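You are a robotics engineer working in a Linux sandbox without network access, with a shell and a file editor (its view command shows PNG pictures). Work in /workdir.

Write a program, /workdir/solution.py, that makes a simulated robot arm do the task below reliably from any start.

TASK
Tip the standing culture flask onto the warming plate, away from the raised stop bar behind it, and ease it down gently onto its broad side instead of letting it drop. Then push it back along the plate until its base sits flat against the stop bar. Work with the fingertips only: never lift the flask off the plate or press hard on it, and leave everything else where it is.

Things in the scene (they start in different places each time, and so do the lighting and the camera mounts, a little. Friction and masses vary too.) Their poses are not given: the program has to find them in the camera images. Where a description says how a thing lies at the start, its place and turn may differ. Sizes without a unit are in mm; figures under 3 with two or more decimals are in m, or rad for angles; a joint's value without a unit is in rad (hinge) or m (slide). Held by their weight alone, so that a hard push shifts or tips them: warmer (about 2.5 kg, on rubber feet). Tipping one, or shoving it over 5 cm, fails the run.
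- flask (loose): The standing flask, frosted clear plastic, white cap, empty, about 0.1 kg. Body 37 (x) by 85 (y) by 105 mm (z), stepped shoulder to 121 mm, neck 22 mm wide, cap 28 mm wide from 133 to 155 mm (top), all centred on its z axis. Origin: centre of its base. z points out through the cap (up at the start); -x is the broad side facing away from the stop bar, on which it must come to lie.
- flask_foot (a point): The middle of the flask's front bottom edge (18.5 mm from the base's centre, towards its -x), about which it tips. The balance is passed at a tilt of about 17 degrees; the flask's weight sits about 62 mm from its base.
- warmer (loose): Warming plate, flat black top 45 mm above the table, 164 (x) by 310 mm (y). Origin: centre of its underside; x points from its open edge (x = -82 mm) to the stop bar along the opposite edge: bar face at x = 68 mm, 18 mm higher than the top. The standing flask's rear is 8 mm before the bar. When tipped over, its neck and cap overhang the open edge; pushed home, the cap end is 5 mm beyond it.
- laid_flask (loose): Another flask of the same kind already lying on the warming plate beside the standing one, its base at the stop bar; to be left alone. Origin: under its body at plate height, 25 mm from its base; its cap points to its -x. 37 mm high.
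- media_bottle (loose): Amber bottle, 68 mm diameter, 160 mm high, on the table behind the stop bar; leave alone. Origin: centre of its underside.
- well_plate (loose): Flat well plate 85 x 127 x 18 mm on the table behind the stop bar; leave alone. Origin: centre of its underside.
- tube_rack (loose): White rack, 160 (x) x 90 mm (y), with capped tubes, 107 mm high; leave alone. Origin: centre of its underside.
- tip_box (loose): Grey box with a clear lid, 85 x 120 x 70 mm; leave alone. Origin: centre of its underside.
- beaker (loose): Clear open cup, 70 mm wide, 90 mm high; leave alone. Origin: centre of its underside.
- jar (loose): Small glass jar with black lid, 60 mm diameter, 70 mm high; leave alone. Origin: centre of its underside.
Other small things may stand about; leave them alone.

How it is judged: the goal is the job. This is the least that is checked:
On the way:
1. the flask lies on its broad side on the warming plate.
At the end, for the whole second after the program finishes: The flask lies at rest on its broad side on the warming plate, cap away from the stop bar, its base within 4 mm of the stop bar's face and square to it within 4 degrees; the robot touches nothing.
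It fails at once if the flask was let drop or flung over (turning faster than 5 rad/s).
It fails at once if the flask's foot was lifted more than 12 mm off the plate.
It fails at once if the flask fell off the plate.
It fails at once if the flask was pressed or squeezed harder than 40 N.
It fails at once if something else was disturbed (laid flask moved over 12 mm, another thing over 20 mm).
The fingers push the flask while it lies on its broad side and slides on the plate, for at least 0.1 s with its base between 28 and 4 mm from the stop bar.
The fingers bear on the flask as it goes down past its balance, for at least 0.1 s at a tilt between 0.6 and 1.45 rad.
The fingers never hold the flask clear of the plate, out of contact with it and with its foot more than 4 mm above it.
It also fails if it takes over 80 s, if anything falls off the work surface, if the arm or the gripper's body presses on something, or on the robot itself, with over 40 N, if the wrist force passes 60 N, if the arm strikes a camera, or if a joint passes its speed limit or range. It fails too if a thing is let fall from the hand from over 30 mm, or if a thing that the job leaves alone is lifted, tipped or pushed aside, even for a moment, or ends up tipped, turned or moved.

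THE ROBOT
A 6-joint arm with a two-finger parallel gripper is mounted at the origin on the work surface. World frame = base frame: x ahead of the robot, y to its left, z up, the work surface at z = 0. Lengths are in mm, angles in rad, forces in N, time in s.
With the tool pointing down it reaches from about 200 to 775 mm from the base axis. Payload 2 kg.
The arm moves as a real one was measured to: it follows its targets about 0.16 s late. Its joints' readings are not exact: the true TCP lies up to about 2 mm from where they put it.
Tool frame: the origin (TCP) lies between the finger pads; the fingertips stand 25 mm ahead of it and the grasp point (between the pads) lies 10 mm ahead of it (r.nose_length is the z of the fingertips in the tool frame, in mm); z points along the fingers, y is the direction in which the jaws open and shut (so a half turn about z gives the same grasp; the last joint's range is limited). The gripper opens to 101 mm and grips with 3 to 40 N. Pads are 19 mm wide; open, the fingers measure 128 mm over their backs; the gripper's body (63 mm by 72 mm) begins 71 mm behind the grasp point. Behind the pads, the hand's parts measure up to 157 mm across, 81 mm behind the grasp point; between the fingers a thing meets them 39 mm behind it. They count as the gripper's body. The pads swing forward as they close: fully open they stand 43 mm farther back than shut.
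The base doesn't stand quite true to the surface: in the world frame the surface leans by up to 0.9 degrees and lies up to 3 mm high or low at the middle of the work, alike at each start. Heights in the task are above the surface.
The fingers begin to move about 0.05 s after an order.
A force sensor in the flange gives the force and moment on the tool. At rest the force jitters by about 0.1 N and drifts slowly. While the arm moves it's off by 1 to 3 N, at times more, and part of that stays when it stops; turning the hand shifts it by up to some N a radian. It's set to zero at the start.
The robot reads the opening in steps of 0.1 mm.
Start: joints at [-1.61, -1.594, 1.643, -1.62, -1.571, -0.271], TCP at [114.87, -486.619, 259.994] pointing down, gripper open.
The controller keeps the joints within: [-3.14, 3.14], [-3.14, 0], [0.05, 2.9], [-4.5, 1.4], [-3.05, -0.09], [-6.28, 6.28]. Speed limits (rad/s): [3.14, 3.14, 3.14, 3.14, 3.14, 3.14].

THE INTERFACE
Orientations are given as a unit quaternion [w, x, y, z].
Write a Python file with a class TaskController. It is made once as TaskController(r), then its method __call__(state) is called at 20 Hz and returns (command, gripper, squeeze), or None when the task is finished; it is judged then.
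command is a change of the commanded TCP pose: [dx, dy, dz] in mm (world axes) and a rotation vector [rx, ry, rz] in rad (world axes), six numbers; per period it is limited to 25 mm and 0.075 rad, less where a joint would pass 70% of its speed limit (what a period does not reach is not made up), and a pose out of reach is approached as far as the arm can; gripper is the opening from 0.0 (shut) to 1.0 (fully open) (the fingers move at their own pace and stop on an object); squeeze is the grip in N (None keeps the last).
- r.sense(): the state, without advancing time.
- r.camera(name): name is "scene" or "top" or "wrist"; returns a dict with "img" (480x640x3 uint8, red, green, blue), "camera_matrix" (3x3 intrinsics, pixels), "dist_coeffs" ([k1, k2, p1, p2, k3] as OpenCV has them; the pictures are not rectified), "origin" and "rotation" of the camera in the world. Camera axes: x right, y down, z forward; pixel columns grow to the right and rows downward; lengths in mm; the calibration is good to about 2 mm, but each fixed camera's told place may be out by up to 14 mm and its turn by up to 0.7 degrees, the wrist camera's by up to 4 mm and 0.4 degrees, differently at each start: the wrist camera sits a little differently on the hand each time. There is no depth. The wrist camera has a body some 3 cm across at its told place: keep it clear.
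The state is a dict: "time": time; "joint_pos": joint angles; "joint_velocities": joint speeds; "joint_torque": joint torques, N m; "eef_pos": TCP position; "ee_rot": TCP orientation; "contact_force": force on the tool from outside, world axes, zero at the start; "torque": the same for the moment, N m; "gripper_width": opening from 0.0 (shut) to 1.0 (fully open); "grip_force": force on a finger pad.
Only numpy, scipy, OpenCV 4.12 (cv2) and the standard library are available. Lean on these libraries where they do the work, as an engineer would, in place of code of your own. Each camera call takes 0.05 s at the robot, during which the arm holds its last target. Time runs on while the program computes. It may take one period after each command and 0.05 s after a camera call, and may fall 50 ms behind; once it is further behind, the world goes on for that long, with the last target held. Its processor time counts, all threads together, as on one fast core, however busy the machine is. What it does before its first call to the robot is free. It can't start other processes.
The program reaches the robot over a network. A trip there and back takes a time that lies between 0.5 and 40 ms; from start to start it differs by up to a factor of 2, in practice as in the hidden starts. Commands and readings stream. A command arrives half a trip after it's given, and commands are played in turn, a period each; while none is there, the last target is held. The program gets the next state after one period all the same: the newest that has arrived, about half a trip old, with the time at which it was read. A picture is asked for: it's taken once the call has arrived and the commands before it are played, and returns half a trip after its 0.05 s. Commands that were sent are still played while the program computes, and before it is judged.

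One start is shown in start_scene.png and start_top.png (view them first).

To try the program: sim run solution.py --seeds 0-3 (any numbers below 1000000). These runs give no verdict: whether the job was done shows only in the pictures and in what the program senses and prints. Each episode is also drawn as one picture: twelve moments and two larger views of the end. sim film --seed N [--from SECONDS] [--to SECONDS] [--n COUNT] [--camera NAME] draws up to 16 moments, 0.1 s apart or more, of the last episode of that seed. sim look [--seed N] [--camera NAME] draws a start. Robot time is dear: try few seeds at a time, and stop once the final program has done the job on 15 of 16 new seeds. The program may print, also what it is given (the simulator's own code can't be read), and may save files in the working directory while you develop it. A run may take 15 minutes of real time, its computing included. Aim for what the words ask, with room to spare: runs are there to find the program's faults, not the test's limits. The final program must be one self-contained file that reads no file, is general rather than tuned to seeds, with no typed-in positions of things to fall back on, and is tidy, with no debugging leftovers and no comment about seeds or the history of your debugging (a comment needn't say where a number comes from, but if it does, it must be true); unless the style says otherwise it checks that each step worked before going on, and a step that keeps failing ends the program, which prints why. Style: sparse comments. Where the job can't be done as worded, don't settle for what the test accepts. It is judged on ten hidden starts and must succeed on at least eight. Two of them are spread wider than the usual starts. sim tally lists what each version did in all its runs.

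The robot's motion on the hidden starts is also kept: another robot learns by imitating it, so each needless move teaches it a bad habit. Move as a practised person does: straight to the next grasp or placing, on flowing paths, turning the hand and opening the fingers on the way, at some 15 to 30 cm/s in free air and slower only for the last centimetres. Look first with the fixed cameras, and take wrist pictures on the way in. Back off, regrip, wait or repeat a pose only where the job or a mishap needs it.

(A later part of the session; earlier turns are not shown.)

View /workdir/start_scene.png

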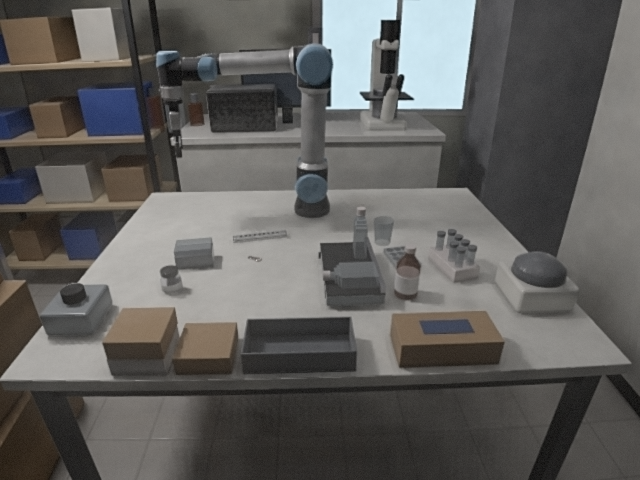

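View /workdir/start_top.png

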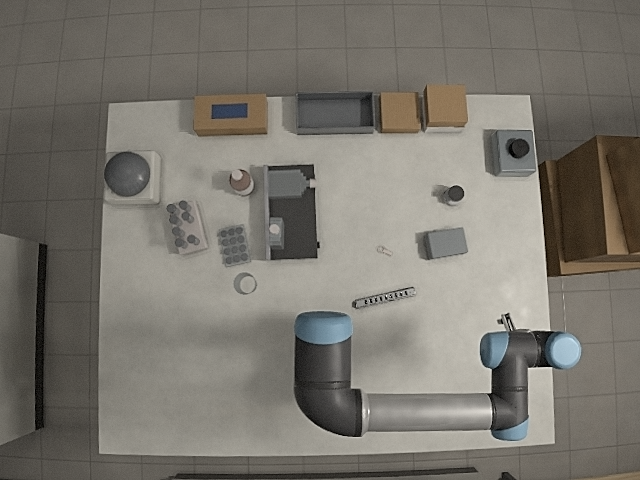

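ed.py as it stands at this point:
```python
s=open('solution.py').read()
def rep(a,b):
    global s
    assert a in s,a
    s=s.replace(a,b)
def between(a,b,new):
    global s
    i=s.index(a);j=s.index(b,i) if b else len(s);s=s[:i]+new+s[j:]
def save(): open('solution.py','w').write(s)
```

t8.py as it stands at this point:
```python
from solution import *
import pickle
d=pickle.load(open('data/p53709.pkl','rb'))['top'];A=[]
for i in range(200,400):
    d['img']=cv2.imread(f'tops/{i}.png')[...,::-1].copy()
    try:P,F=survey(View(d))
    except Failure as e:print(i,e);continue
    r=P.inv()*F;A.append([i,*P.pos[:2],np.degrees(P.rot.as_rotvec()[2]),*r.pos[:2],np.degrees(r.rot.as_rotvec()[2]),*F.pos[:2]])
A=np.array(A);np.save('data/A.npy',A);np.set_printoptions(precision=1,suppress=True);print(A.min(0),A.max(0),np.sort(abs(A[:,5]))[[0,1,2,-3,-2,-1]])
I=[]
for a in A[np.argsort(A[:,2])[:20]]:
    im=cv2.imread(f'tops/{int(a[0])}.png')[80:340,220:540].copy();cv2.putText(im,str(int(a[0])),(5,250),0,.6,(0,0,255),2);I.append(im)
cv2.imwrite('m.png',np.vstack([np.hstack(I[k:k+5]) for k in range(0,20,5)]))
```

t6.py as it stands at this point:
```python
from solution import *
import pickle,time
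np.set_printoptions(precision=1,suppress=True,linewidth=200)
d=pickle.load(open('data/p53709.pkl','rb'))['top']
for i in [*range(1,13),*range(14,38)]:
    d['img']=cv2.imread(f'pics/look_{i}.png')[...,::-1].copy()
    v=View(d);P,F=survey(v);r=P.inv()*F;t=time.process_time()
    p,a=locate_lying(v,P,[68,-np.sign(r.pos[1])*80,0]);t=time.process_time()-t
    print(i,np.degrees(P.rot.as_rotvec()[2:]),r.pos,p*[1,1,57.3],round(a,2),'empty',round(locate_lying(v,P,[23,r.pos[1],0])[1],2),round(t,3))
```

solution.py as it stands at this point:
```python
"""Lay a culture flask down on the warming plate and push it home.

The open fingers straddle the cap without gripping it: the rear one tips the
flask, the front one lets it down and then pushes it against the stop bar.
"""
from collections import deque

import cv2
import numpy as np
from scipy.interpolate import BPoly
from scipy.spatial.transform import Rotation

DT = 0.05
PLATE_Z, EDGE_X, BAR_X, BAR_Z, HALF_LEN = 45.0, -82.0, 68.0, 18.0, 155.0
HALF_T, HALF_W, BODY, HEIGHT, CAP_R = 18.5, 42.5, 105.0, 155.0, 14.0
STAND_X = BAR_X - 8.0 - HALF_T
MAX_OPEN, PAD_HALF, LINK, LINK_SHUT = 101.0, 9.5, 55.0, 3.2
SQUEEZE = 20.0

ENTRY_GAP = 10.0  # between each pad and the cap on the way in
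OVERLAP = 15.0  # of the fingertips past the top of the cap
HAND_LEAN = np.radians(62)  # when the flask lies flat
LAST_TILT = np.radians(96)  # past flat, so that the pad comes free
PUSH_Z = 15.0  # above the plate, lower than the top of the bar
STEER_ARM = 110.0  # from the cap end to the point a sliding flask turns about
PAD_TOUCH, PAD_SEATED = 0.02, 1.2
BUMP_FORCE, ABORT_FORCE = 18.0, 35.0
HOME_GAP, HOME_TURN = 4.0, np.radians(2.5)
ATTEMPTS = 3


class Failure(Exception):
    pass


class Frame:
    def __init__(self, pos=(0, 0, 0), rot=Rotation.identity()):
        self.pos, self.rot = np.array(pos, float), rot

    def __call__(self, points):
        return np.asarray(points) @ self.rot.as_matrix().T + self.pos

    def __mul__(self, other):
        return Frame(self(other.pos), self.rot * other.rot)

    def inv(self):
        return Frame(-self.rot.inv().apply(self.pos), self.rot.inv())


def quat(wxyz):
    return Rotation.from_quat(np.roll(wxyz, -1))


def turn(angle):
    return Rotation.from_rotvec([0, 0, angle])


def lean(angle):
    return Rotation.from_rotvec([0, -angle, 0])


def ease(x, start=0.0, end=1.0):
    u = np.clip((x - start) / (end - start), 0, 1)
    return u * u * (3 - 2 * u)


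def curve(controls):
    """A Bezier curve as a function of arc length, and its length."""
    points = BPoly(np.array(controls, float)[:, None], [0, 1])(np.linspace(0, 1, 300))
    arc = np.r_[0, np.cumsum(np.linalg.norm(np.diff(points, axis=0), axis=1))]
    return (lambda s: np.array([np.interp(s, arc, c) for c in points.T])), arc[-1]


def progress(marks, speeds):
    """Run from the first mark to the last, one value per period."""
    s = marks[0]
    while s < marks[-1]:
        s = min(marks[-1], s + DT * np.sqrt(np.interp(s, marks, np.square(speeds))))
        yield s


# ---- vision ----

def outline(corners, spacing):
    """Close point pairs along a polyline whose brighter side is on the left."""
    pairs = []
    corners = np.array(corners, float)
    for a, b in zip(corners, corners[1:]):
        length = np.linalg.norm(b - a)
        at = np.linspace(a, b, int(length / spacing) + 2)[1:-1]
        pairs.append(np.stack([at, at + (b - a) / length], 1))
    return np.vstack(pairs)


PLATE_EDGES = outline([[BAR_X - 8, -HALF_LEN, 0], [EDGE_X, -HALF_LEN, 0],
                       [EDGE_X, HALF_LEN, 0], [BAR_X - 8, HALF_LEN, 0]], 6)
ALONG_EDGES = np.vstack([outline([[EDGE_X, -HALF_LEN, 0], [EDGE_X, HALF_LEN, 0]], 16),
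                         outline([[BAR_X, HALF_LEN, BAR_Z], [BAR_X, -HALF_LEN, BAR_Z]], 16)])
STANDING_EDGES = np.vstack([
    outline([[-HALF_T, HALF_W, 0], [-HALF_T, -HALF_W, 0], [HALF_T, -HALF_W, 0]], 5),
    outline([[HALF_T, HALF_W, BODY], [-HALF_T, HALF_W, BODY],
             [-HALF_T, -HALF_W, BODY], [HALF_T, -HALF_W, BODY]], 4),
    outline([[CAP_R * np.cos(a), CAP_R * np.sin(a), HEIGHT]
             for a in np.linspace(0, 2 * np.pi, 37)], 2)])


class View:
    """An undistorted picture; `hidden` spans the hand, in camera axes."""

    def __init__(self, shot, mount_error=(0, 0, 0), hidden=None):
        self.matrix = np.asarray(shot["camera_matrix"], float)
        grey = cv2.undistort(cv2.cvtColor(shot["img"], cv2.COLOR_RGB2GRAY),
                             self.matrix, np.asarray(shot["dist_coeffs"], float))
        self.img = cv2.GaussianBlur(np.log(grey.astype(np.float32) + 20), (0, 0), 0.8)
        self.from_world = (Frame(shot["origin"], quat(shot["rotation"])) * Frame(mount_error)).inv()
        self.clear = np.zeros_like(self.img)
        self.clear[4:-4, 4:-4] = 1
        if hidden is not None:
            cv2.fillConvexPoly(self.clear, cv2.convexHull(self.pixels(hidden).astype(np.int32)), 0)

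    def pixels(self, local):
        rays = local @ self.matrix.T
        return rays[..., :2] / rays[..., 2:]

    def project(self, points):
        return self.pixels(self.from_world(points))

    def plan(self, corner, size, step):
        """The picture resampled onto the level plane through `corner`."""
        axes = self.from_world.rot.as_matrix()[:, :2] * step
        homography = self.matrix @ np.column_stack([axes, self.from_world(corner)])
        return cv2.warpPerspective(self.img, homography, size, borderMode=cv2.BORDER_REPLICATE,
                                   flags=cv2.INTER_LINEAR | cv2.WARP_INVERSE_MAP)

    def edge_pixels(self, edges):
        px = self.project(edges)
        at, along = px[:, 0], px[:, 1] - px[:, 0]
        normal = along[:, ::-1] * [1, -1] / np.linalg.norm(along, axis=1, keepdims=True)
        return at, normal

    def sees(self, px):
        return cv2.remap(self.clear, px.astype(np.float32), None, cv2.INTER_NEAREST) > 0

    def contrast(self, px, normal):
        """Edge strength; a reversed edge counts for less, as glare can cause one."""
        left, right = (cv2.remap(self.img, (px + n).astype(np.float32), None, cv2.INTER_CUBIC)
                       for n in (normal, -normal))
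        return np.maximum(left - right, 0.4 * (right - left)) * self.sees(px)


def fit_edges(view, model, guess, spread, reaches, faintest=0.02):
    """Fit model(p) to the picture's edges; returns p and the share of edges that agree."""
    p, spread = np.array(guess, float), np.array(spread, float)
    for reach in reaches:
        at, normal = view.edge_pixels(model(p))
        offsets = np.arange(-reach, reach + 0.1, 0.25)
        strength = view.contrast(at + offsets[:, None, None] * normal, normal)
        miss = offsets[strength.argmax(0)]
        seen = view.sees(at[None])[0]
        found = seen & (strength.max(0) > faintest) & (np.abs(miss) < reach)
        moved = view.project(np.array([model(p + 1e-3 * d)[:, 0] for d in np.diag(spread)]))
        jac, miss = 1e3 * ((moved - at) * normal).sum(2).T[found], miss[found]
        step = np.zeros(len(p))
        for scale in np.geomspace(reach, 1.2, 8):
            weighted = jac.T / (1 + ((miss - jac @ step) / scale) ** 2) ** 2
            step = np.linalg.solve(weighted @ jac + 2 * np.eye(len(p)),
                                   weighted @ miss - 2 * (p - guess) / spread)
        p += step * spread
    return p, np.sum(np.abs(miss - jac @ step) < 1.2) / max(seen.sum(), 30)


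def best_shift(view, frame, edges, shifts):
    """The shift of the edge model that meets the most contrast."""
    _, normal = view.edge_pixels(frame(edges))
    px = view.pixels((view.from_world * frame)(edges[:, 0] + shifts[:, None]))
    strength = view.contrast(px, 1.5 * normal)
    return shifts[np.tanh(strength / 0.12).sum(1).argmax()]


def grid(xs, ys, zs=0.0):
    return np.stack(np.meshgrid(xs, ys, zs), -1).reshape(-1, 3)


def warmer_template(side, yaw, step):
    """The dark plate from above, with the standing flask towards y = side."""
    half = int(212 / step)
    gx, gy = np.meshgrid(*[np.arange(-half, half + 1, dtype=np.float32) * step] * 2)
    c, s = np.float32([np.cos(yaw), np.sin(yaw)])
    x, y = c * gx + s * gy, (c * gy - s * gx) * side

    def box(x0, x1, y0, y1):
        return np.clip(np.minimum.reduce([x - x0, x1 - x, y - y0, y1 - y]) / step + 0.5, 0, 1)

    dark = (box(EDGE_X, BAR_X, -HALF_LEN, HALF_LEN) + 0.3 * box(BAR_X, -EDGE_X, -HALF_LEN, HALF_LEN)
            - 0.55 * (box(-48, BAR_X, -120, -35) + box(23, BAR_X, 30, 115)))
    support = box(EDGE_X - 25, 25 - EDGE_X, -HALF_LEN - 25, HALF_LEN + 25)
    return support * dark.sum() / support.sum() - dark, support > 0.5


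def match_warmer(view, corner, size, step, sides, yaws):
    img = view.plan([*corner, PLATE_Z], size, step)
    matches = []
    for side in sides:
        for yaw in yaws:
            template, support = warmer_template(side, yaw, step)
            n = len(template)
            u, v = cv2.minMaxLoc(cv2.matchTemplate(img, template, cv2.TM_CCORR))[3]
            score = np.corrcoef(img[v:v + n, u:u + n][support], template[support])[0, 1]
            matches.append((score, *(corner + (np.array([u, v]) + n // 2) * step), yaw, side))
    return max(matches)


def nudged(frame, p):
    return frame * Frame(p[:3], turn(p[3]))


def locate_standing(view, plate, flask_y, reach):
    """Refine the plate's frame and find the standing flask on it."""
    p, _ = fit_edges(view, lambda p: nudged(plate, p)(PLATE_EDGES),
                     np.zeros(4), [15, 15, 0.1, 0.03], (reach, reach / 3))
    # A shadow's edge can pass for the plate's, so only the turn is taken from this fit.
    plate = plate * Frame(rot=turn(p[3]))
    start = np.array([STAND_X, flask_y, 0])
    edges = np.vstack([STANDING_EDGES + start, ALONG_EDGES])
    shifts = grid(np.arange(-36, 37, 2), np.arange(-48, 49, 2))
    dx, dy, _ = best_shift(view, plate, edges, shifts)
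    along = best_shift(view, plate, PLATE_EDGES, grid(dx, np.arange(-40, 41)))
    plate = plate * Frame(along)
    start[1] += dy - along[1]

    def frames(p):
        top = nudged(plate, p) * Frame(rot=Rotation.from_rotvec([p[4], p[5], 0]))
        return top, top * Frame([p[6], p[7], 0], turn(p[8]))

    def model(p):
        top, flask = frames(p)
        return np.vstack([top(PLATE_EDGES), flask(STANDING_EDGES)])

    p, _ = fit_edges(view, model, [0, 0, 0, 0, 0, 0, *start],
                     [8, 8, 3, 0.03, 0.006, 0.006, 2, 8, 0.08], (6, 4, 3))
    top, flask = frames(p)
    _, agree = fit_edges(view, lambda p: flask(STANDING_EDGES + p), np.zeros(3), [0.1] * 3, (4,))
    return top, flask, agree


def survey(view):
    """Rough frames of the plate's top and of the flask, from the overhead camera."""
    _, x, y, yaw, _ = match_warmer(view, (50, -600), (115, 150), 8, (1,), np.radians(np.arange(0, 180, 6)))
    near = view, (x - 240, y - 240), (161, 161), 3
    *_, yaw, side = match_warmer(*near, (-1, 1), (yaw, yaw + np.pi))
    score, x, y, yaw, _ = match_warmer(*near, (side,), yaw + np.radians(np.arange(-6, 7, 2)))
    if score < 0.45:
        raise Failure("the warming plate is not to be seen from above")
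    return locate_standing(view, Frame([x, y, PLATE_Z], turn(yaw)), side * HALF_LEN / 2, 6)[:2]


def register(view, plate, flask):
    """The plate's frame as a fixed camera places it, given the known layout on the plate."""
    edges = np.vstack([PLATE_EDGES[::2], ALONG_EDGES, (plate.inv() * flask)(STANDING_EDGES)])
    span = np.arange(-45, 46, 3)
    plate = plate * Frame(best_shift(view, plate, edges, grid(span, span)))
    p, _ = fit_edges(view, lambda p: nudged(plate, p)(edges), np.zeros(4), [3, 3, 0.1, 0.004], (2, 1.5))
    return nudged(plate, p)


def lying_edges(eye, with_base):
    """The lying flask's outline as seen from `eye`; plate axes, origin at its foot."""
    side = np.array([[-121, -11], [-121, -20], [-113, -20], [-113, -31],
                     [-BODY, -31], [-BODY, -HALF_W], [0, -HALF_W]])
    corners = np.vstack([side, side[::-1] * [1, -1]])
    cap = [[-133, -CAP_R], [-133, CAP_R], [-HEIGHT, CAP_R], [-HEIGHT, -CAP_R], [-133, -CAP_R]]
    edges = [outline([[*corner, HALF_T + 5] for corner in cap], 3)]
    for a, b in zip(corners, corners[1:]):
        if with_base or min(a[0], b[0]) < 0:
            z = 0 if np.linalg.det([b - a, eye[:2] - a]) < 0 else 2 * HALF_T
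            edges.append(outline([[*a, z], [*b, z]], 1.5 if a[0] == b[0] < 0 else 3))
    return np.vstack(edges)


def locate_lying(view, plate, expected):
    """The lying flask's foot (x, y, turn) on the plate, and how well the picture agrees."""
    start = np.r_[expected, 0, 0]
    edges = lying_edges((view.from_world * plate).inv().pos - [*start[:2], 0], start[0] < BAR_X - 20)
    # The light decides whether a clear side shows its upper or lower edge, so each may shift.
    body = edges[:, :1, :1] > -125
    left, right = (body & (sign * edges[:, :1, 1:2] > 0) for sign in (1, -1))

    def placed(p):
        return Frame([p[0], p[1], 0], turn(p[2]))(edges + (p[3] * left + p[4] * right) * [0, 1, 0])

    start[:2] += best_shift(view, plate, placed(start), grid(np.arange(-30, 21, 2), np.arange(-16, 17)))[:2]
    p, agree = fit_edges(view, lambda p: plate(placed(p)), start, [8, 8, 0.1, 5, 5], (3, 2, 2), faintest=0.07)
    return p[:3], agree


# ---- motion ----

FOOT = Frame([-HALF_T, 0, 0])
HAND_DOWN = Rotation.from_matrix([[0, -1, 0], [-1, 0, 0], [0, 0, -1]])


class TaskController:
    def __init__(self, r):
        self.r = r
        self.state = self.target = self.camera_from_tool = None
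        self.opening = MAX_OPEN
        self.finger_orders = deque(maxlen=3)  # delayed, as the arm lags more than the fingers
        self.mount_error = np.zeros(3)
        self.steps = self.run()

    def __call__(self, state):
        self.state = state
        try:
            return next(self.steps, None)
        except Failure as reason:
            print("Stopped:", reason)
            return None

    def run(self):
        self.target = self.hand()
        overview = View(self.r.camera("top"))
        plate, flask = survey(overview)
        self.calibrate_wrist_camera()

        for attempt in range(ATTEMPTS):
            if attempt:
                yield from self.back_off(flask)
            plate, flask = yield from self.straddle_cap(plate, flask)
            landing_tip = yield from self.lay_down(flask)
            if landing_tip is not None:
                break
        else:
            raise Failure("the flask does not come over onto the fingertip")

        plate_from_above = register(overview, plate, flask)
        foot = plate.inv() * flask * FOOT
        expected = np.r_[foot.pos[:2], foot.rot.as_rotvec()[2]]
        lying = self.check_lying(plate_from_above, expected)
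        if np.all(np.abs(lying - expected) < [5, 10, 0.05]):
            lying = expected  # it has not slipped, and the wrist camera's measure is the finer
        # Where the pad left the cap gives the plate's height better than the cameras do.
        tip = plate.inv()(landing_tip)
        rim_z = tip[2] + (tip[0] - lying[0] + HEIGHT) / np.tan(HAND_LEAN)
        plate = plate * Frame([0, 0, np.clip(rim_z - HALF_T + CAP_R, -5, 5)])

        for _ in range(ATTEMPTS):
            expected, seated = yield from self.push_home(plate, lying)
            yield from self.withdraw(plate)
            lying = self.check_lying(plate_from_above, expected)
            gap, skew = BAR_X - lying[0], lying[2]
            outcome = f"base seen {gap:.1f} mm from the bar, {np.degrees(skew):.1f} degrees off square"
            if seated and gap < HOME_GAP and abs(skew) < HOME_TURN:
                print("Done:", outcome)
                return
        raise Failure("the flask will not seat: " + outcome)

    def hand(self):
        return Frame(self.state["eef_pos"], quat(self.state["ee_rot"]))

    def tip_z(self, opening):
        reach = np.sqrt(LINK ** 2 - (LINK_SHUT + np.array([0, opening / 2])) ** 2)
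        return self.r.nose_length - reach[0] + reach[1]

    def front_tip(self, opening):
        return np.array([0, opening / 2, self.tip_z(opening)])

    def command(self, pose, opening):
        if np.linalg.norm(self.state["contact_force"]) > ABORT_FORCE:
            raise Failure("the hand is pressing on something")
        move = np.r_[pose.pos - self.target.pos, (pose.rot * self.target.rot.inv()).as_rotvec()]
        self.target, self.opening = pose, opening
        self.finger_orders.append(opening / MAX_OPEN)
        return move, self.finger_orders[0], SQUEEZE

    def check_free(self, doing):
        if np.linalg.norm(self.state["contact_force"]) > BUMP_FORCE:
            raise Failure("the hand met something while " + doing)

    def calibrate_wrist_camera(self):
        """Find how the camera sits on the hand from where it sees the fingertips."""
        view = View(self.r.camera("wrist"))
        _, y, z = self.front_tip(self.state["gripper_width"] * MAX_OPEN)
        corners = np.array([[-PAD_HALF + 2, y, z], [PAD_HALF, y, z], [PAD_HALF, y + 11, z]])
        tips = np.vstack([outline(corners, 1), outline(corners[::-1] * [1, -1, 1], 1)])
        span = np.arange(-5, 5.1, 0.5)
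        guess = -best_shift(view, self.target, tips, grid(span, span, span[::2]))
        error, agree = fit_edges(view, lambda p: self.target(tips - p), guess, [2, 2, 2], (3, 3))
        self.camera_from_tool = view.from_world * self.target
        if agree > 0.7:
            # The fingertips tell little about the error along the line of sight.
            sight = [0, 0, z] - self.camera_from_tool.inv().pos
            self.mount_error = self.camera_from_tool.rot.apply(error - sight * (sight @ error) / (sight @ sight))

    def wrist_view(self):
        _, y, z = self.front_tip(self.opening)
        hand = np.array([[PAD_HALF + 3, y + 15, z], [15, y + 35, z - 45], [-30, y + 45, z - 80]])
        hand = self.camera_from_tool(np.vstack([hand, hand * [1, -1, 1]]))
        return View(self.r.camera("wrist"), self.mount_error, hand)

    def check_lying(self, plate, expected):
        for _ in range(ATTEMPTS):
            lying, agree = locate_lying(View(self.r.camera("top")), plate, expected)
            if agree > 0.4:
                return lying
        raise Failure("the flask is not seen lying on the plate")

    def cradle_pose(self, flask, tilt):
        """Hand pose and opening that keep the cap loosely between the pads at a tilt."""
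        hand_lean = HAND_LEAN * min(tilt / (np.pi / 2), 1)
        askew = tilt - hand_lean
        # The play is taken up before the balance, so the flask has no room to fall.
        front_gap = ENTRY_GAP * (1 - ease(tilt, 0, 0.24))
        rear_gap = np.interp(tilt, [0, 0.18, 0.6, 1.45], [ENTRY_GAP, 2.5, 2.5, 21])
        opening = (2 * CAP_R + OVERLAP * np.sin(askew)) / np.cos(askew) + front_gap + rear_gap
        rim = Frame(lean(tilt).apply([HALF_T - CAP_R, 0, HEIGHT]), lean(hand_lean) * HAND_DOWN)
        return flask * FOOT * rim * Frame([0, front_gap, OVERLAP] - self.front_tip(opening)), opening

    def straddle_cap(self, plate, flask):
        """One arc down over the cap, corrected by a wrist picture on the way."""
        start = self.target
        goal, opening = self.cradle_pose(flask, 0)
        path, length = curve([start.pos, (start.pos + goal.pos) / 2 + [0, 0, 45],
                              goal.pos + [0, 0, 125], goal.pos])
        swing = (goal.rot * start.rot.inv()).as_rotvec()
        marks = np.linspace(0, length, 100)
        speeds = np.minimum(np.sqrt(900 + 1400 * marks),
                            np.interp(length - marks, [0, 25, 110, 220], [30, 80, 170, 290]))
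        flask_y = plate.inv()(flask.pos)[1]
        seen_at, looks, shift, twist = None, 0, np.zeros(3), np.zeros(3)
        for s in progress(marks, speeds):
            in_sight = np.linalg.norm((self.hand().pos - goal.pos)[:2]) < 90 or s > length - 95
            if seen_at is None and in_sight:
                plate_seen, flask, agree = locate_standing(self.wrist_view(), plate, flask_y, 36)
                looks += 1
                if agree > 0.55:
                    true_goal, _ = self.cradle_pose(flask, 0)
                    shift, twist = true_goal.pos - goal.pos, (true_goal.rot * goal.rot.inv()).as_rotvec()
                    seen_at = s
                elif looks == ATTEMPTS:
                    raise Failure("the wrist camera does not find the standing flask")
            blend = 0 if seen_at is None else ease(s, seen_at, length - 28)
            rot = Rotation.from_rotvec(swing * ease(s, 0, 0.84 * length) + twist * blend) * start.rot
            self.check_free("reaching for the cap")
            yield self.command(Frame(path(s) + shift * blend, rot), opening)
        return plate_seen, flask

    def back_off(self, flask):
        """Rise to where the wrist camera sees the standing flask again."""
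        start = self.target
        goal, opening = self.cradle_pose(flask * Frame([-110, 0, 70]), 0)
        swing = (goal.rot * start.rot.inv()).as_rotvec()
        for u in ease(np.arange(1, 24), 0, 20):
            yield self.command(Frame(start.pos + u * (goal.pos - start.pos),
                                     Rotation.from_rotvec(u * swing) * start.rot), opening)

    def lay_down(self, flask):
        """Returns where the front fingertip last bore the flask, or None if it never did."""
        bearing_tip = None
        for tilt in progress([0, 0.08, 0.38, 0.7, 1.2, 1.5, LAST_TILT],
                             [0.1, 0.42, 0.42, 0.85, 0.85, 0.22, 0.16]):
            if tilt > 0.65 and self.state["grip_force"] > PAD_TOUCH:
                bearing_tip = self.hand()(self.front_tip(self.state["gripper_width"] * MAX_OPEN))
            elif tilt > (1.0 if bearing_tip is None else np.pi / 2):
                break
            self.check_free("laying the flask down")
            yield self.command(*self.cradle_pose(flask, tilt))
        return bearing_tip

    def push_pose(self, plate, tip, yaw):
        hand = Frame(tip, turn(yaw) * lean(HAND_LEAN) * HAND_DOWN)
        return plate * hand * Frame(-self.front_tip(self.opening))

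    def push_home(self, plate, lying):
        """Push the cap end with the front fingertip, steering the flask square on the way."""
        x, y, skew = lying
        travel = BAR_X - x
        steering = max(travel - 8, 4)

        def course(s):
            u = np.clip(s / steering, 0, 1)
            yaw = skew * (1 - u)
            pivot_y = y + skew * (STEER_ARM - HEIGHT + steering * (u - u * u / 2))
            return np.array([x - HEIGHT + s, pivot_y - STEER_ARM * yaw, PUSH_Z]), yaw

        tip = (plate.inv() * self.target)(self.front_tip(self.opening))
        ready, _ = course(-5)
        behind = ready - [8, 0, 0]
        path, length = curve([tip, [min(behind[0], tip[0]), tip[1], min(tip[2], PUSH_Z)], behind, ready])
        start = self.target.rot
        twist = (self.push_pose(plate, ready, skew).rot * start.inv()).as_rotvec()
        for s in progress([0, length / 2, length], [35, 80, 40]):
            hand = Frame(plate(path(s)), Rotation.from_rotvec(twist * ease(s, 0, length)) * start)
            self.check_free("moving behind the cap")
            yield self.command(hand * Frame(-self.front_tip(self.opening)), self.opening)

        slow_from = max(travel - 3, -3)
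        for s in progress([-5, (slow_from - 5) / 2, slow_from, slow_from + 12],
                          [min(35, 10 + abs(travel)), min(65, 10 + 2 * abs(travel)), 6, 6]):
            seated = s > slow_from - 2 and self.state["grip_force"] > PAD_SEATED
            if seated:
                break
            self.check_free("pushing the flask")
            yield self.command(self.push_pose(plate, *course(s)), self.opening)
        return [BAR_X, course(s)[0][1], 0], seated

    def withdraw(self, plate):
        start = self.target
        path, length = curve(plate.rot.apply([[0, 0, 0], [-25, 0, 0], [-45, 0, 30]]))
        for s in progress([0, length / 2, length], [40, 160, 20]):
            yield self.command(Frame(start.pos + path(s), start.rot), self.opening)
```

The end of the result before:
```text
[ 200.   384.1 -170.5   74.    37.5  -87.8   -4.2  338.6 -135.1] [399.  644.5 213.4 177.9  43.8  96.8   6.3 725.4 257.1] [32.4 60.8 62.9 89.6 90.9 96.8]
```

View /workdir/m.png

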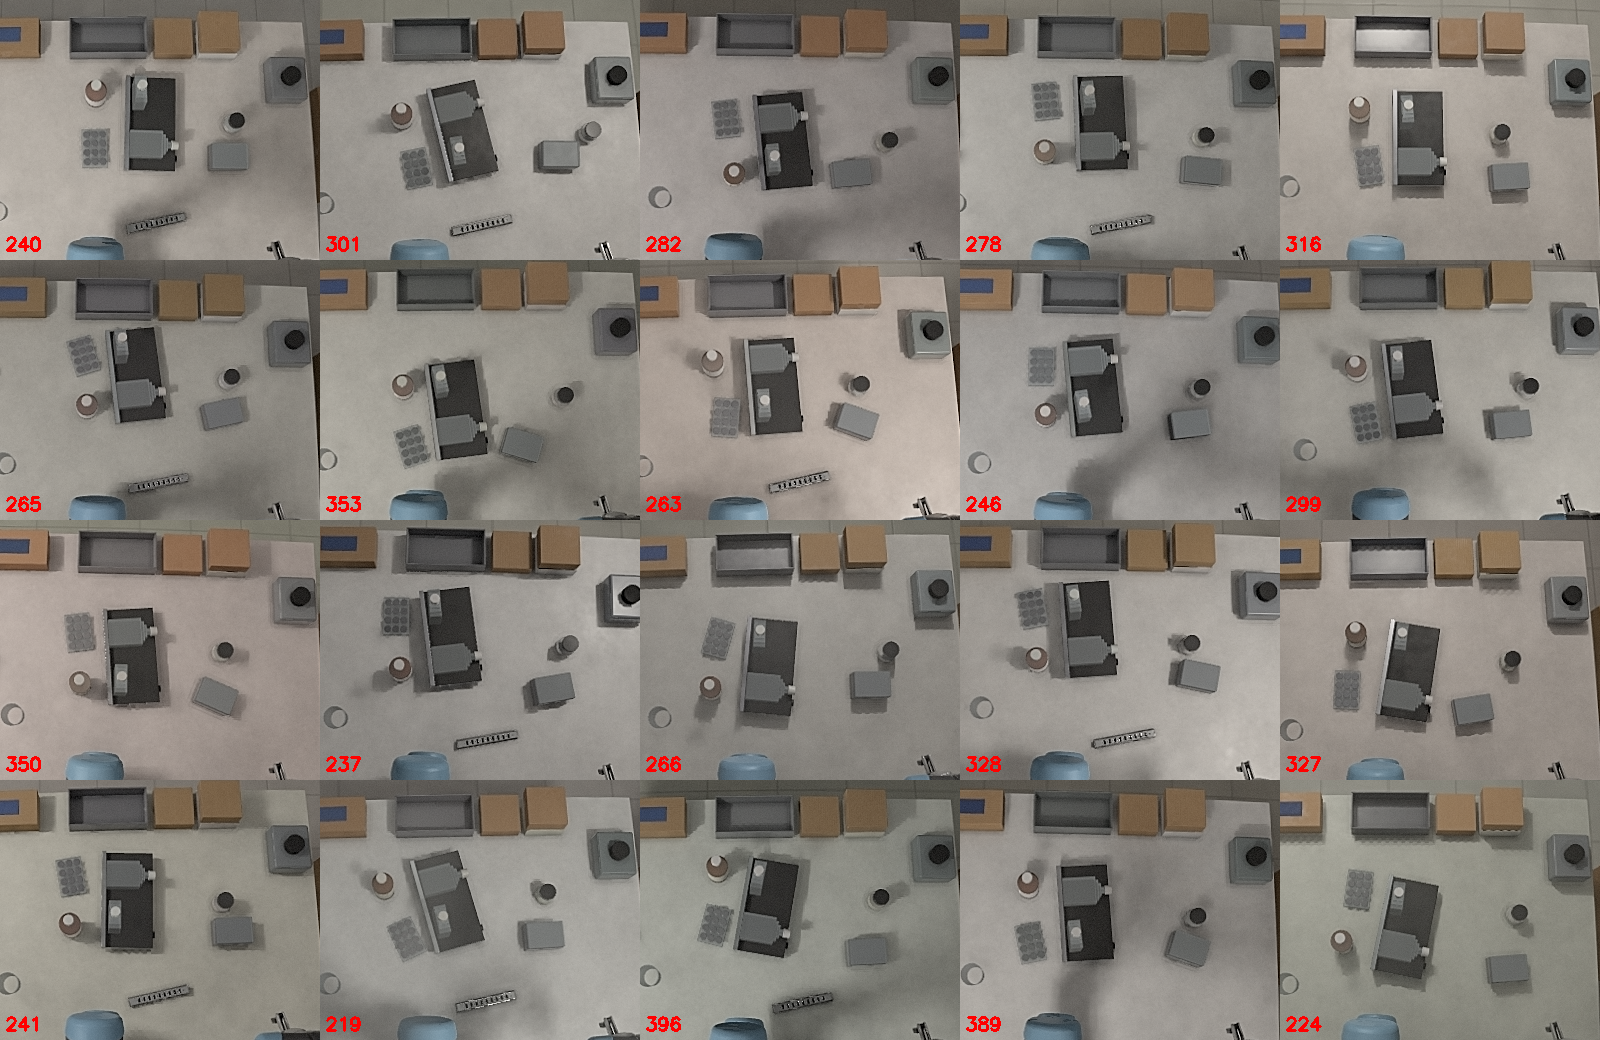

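```bash
cd /workdir; cat > ob.py <<'E'
from solution import *
CLUTTER_Z=70.
def find_clutter(view, plate):
    """Outline points of the tip box and the jar, if before the open edge; plate axes."""
    step, half = 3.0, 27
    corner = plate([EDGE_X - 170, 0, 0])[:2] - 330
    img = view.plan([*corner, CLUTTER_Z], (221, 221), step)
    slope = cv2.merge([cv2.Sobel(img, -1, *d, scale=1 / 8) for d in ((1, 0), (0, 1))])
    slope /= np.linalg.norm(slope, axis=2, keepdims=True) + 0.03
    span = np.arange(221) * step
    cells = plate.inv()(grid(corner[0] + span, corner[1] + span, CLUTTER_Z)).reshape(221, 221, 3)
    slope[cells[..., 0] > EDGE_X - 15] = 0
    box = outline([[42.5, 60, 0], [42.5, -60, 0], [-42.5, -60, 0], [-42.5, 60, 0], [42.5, 60, 0]], 2)
    jar = outline([[28 * np.cos(a), -28 * np.sin(a), 0] for a in np.linspace(0, 2 * np.pi, 60)], 2)
    found = []
    for shapes in ([Frame(rot=turn(a))(box) for a in np.radians(np.arange(0, 180, 5))], [jar]):
        matches = []
        for shape in shapes:
            template = np.zeros((2 * half + 1, 2 * half + 1, 2), np.float32)
            u, v = (np.round(shape[:, 0, :2] / step).astype(int) + half).T
            np.add.at(template, (v, u), (shape[:, 1] - shape[:, 0])[:, [1, 0]] * [-1, 1] / len(shape))
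            _, score, _, at = cv2.minMaxLoc(cv2.matchTemplate(slope, template, cv2.TM_CCORR))
            matches.append((score, shape[:, 0] + [*(corner + (np.array(at) + half) * step), CLUTTER_Z]))
        found.append(max(matches, key=lambda m: m[0]))
    return found
if __name__=='__main__':
    import pickle,time
    A=np.load('data/A.npy');print(A[(A[:,3]>110)|(abs(A[:,5])<55)].round())
    d=pickle.load(open('data/p53709.pkl','rb'))['top'];R=[]
    for i in range(200,400):
        d['img']=cv2.imread(f'tops/{i}.png')[...,::-1].copy();v=View(d);P,F=survey(v)
        t=time.process_time();f=find_clutter(v,P);t=time.process_time()-t
        im=cv2.undistort(d['img'][...,::-1].copy(),v.matrix,np.array(d['dist_coeffs']));near=-999
        for sc,pts in f:
            for u in v.project(pts)[::4]:im[int(u[1]+.5),int(u[0]+.5)]=(0,0,255)
            q=F.inv()(pts)+[41.5,0,0];m=abs(q[:,1])<45
            if m.any() and sc>.35:near=max(near,q[m,0].max())
        im=im[80:340,220:540].copy();cv2.putText(im,f'{i} {near:.0f} {f[0][0]:.2f} {f[1][0]:.2f}',(5,250),0,.6,(0,0,255),2);R.append((near,i,f[0][0],f[1][0],im,P.pos[1]))
    R.sort(key=lambda r:-r[0]);print([(r[1],round(r[0])) for r in R[:30]],t)
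    for k in (2,3):print(np.sort([r[k] for r in R if r[5]<-30]).round(2),np.sort([r[k] for r in R if r[5]>140]).round(2))
    cv2.imwrite('m.png',np.vstack([np.hstack([r[4] for r in R[k:k+5]]) for k in range(0,20,5)]))
E
OMP_NUM_THREADS=1 python3 ob.py
```

View /workdir/m.png

```text
[[277. 413. 115. 158.  42.  97.  -1. 339.  41.]
 [368. 507. -15. 171.  41.  32.   6. 462. -41.]
 [386. 384. -30. 178.  41.  61.   4. 341. -89.]]
[(386, -115), (282, -133), (263, -158), (350, -229), (253, -235), (389, -250), (316, -255), (246, -259), (361, -259), (230, -264), (398, -264), (214, -271), (206, -283), (291, -285), (219, -286), (345, -287), (264, -289), (327, -290), (356, -294), (241, -296), (395, -303), (267, -308), (298, -308), (235, -311), (268, -315), (224, -320), (369, -324), (382, -325), (245, -327), (396, -329)] 0.11931403199999835
[0.38 0.39 0.39 0.39 0.39 0.39 0.4  0.41 0.41 0.41 0.41 0.42 0.42 0.42
 0.43 0.43 0.43 0.43 0.44 0.44 0.44 0.44 0.44 0.45 0.45 0.45 0.46 0.46
 0.46 0.46 0.46 0.47 0.47 0.47 0.47 0.47 0.48 0.48 0.48 0.48 0.49 0.5
 0.51 0.51 0.51 0.52 0.52 0.53 0.54 0.55 0.55 0.55 0.56 0.58 0.58 0.59
 0.61] [0.26 0.27 0.29 0.31 0.32 0.33 0.33 0.33 0.34 0.34 0.36 0.38 0.39 0.39
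 0.4  0.41 0.41 0.42 0.42 0.45 0.56]
[0.63 0.63 0.66 0.73 0.73 0.73 0.74 0.77 0.78 0.81 0.81 0.81 0.82 0.83
 0.83 0.83 0.84 0.84 0.84 0.84 0.85 0.85 0.85 0.85 0.85 0.85 0.86 0.86
 0.86 0.87 0.87 0.87 0.87 0.87 0.87 0.87 0.87 0.88 0.88 0.88 0.88 0.88
 0.88 0.88 0.88 0.88 0.88 0.88 0.88 0.88 0.88 0.88 0.89 0.89 0.89 0.89
 0.9 ] [0.27 0.3  0.32 0.37 0.39 0.4  0.41 0.43 0.44 0.44 0.46 0.47 0.49 0.51
 0.53 0.53 0.54 0.57 0.57 0.57 0.6 ]
```

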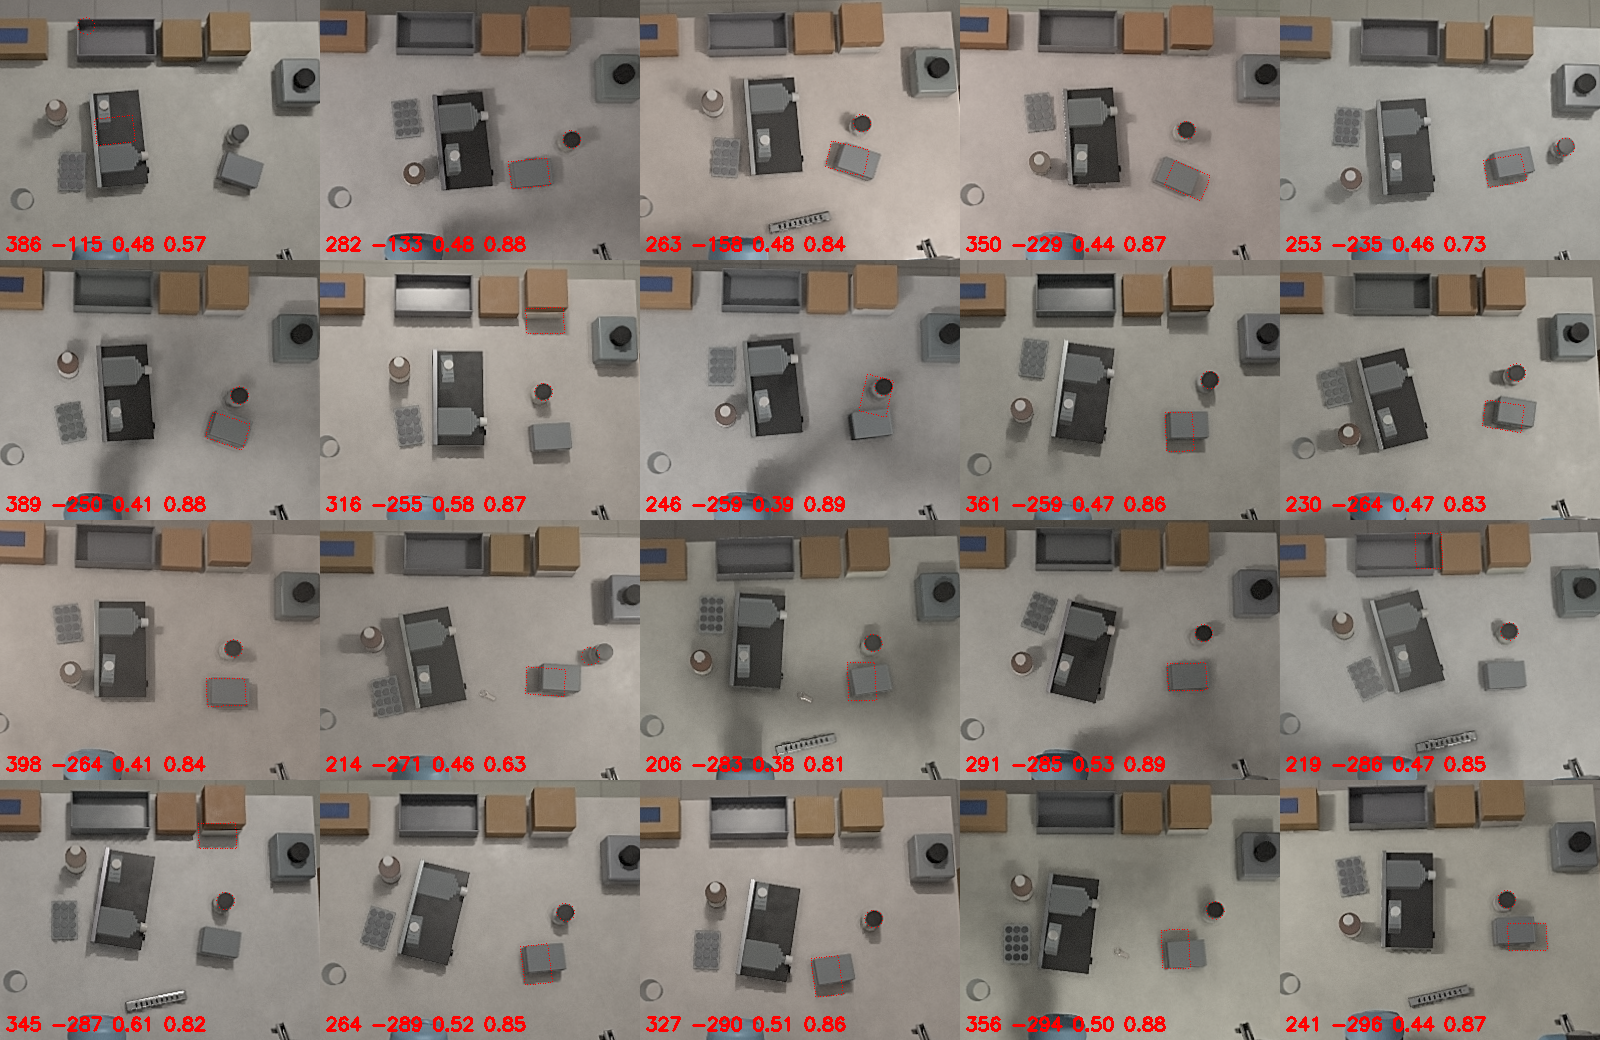

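```bash
cd /workdir; f=$(sim look --seed 101 --camera top | cut -d' ' -f2); cp $f tops/101.png; python3 - <<'E'
from ed import *
between('    _, x, y, yaw, _ = match_warmer(view, (50','    if score < 0.45','''    _, x, y, yaw, side = match_warmer(view, (50, -600), (92, 120), 10, (-1, 1), np.radians(np.arange(0, 360, 6)))
    score, x, y, yaw, _ = match_warmer(view, (x - 240, y - 240), (161, 161), 3, (side,),
                                       yaw + np.radians(np.arange(-6, 7, 2)))
''')
save()
import cv2,numpy as np
I=[]
for i in (101,282,263,350,316,246,327,353,219,241):
    im=cv2.imread(f'tops/{i}.png')[180:300,370:490];f=np.log(cv2.GaussianBlur(im.astype(np.float32),(0,0),1.2)+5);c=f[...,0]-f[...,2];c-=np.median(c)
    I.append(cv2.resize(np.vstack([im,cv2.cvtColor(np.clip(100+c*1200,0,255).astype(np.uint8),cv2.COLOR_GRAY2BGR)]),None,fx=3,fy=3))
cv2.imwrite('m.png',np.vstack([np.hstack(I[:5]),np.hstack(I[5:])]))
E
cp m.png m2.png; OMP_NUM_THREADS=1 python3 t8.py
```

View /workdir/m2.png

```text
[ 200.   425.8 -170.5 -101.9   37.4 -119.6   -4.3  398.2 -227.8] [399.  644.6 213.4 169.5  44.1 109.    6.5 729.2 257.1] [ 62.9  63.9  64.9 109.  119.  119.6]
```

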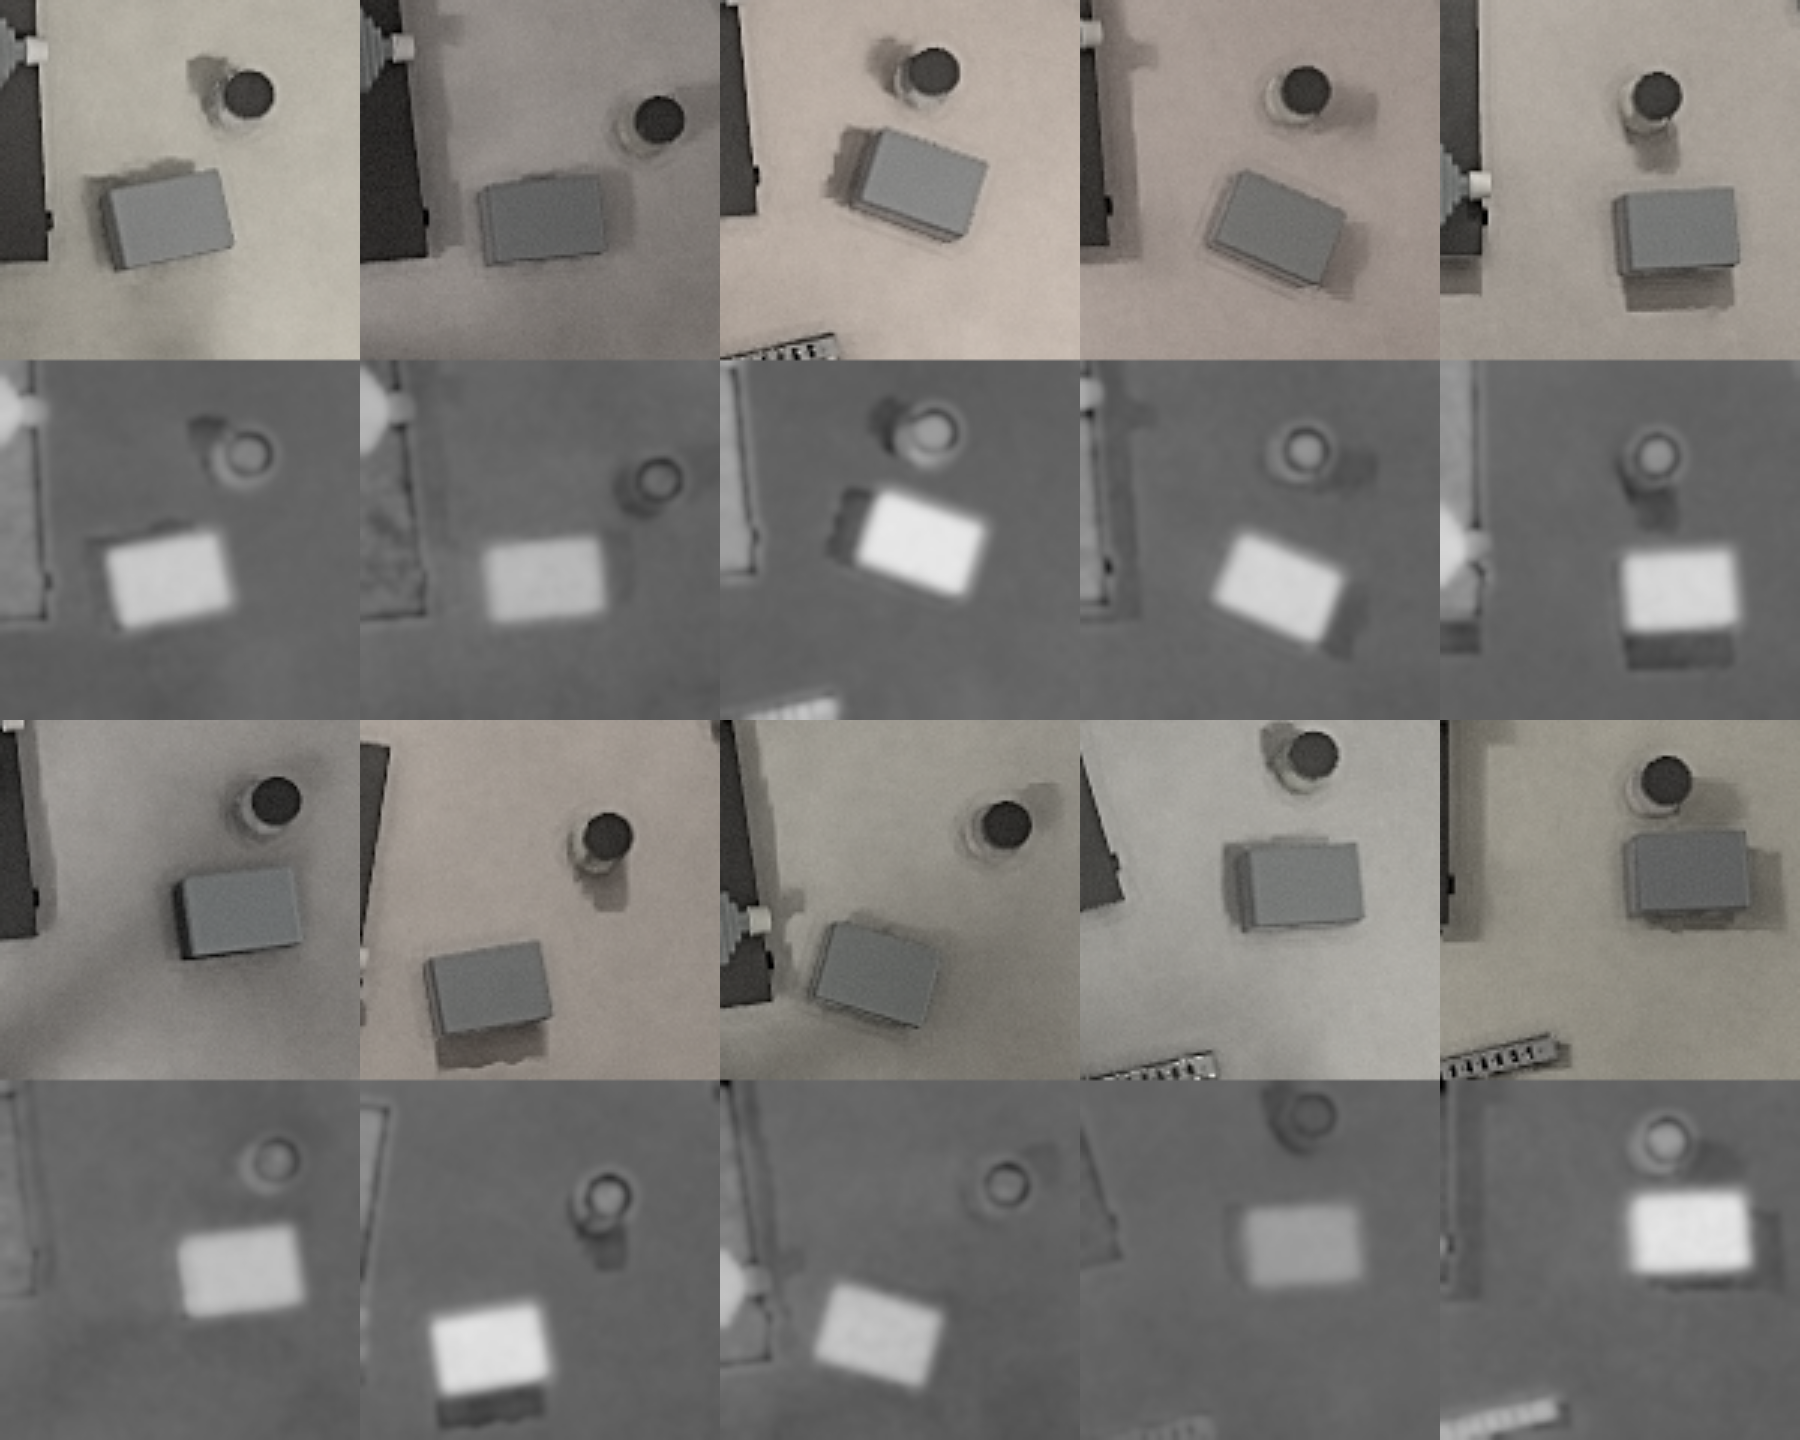

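```bash
cd /workdir; python3 - <<'E'
from ed import *
between('    _, x, y, yaw, side = match_warmer(view, (50','    if score < 0.45','''    _, x, y, yaw, _ = match_warmer(view, (50, -600), (115, 150), 8, (1,), np.radians(np.arange(0, 360, 6)))
    near = view, (x - 240, y - 240), (121, 121), 4
    *_, yaw, side = match_warmer(*near, (-1, 1), (yaw, yaw + np.pi))
    score, x, y, yaw, _ = match_warmer(*near, (side,), yaw + np.radians(np.arange(-6, 7, 2)))
''')
rep("    return support * dark.sum() / support.sum() - dark, support > 0.5","    return -dark, (support > 0.5).astype(np.float32)")
between("            n = len(template)","    return max(matches)",'''            scores = cv2.matchTemplate(img, template, cv2.TM_CCOEFF_NORMED, mask=support)
            _, score, _, at = cv2.minMaxLoc(np.nan_to_num(scores, posinf=0))
            matches.append((score, *(corner + (np.array(at) + len(template) // 2) * step), yaw, side))
''')
rep("img = view.plan([*corner, PLATE_Z], size, step)","img = view.plan(view.img, Frame([*corner, PLATE_Z]), size, step)")
between("    def plan(","    def edge_pixels",'''    def plan(self, img, frame, size, step):
        """`img` resampled onto the xy plane of `frame`."""
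        plane = self.from_world * frame
        homography = self.matrix @ np.column_stack([plane.rot.as_matrix()[:, :2] * step, plane.pos])
        return cv2.warpPerspective(img, homography, size, borderMode=cv2.BORDER_REPLICATE,
                                   flags=cv2.INTER_LINEAR | cv2.WARP_INVERSE_MAP)

''')
between("        grey = cv2.undistort","        self.img =",'''        self.rgb = cv2.undistort(shot["img"], self.matrix, np.asarray(shot["dist_coeffs"], float))
        grey = cv2.cvtColor(self.rgb, cv2.COLOR_RGB2GRAY)
''')
rep("def register(",'''def find_clutter(view, flask):
    """Points on the bulky things before the plate, which are bluer or darker than the table."""
    step, size = 3, (110, 160)
    corner = np.array([EDGE_X - STAND_X - 15 - step * size[0], -step * size[1] / 2, CLUTTER_Z - PLATE_Z])
    rgb = view.plan(view.rgb, flask * Frame(corner), size, step).astype(np.float32)
    tint = np.log(cv2.GaussianBlur(rgb, (0, 0), 1) + 5)
    tint -= np.median(tint, axis=(0, 1))
    mask = (tint[..., 2] - tint[..., 0] > 0.035) | (tint[..., 1] < -0.75)
    mask = cv2.morphologyEx(mask.astype(np.uint8), cv2.MORPH_OPEN,
                            cv2.getStructuringElement(cv2.MORPH_ELLIPSE, (13, 13)), borderValue=0)
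    return corner[:2] + step * np.argwhere(mask.T)


def register(''')
rep("STAND_X =","CLUTTER_Z = 70.0\nSTAND_X =")
rep('''[0, 0, -1]])

''','''[0, 0, -1]])
# The leaning hand's low parts from above: distance behind the front fingertip, radius.
LOW_PARTS = np.array([[5, 11], [22, 11], [50, 20], [78, 34]])


def choose_swerve(flask, clutter):
    """The least sideways turn of the leaning hand that keeps it clear of the clutter."""
    if not len(clutter):
        return 0.0
    options = []
    for swerve in np.radians([0, 25, -25, 45, -45, 65, -65]):
        back = -np.array([np.cos(swerve), np.sin(swerve)])
        rim = np.array([-HALF_T - HEIGHT, 0])
        if swerve and not 280 < np.linalg.norm(flask([*(rim + 250 * back), 0])[:2]) < 810:
            continue
        centres = np.array([rim - 13 * back, rim - [10, 0]])[:, None] + LOW_PARTS[:, :1] * back
        room = (np.linalg.norm(centres - clutter[:, None, None], axis=3) - LOW_PARTS[:, 1]).min()
        if room > 10:
            return swerve
        options.append((room, swerve))
    room, swerve = max(options)
    if room < -8:
        raise Failure("there is no room for the hand before the plate")
    return swerve

''')
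rep("        self.calibrate_wrist_camera()\n","        self.swerve = choose_swerve(flask, find_clutter(overview, flask))\n        self.calibrate_wrist_camera()\n")
rep("self.opening = MAX_OPEN\n","self.opening, self.swerve = MAX_OPEN, 0.0\n")
between("        rim = Frame(lean(tilt)","        return flask * FOOT",'''        rot = turn(self.swerve * ease(tilt, 0.55, 1.35)) * lean(hand_lean) * HAND_DOWN
        to_pad = (lean(-tilt) * rot).apply([0, 1, 0]) * [1, 1, 0]
        rim = Frame(lean(tilt).apply([HALF_T, 0, HEIGHT] + CAP_R * to_pad / np.linalg.norm(to_pad)), rot)
''')
between("    def push_pose","    def push_home",'''    def pusher(self):
        """The middle of the front fingertip's edge, or its leading corner if the hand has swerved."""
        return self.front_tip(self.opening) + [PAD_HALF * np.sign(self.swerve), 0, 0]

    def push_pose(self, plate, tip, yaw):
        return plate * Frame(tip, turn(yaw + self.swerve) * lean(HAND_LEAN) * HAND_DOWN) * Frame(-self.pusher())

''')
rep("(plate.inv() * self.target)(self.front_tip(self.opening))","(plate.inv() * self.target)(self.pusher())")
rep("hand * Frame(-self.front_tip(self.opening))","hand * Frame(-self.pusher())")
rep("[[0, 0, 0], [-25, 0, 0], [-45, 0, 30]]","[[0, 0, 0], [-22, 0, 0], [-40, 0, 30]]")
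save()
E
cat > t9.py <<'E'
from solution import *
import pickle,time
d=pickle.load(open('data/p53709.pkl','rb'))['top'];A=[];T=[]
for i in [101,*range(200,400)]:
    d['img']=cv2.imread(f'tops/{i}.png')[...,::-1].copy();t=time.process_time()
    try:
        v=View(d);P,F=survey(v);c=find_clutter(v,F);sw=choose_swerve(F,c)
    except Failure as e:print(i,e);sw=9
    T.append(time.process_time()-t)
    if sw:m=c[np.linalg.norm(c-[-173.5,0],axis=1).argmin()];print(i,np.degrees(sw),m+[41.5,0],len(c))
    if P.pos[1]<-60 and len(c)<900:print('few',i,len(c),P.pos.round())
    r=P.inv()*F;A.append([i,*P.pos[:2],np.degrees(P.rot.as_rotvec()[2]),*r.pos[:2],np.degrees(r.rot.as_rotvec()[2]),*F.pos[:2]])
A=np.array(A);np.save('data/A.npy',A);np.set_printoptions(precision=1,suppress=True);print(A.min(0),A.max(0),np.sort(abs(A[:,5]))[[0,1,2,-3,-2,-1]],np.mean(T))
r=np.hypot(A[:,7],A[:,8]);print(A[np.argsort(r)[[0,1,-3,-2,-1]]])
E
OMP_NUM_THREADS=1 python3 t9.py
```

```text
101 65.0 [-148.   18.] 1367
few 237 784 [ 592. -107.   46.]
few 253 886 [493. -87.  42.]
few 259 203 [477. -79.  43.]
263 45.0 [-199.   30.] 1405
few 265 658 [ 600. -122.   44.]
few 274 198 [502. -73.  43.]
few 276 169 [464. -83.  43.]
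few 278 182 [ 571. -139.   43.]
282 25.0 [-151.   21.] 1262
301 25.0 [-229.   30.] 972
few 328 505 [ 615. -100.   47.]
350 45.0 [-196.   33.] 1302
few 353 695 [ 484. -122.   44.]
368 there is no room for the hand before the plate
368 515.662015617741 [-133.    0.] 12531
few 369 708 [524. -75.  46.]
[ 101.   425.8 -170.5   74.1   37.5  -87.7   -4.3  413.1 -135.2] [399.  644.5 213.4 171.3  43.9  91.    6.3 725.4 257.1] [32.4 62.9 63.9 89.1 89.8 91. ] 0.29119481996019875
[[253.  492.9 -86.9  93.9  38.5  76.3  -1.8 414.2 -53.7]
 [230.  519.3 -46.5 103.8  38.   83.7   2.6 429.  -29.6]
 [338.  592.8 213.4  90.3  43.2 -79.6  -2.  672.2 257.1]
 [228.  638.2  17.1  82.6  41.3 -77.1   5.1 719.9  48.2]
 [239.  644.5  38.3  86.2  41.3 -78.4  -2.3 725.4  74.4]]
```

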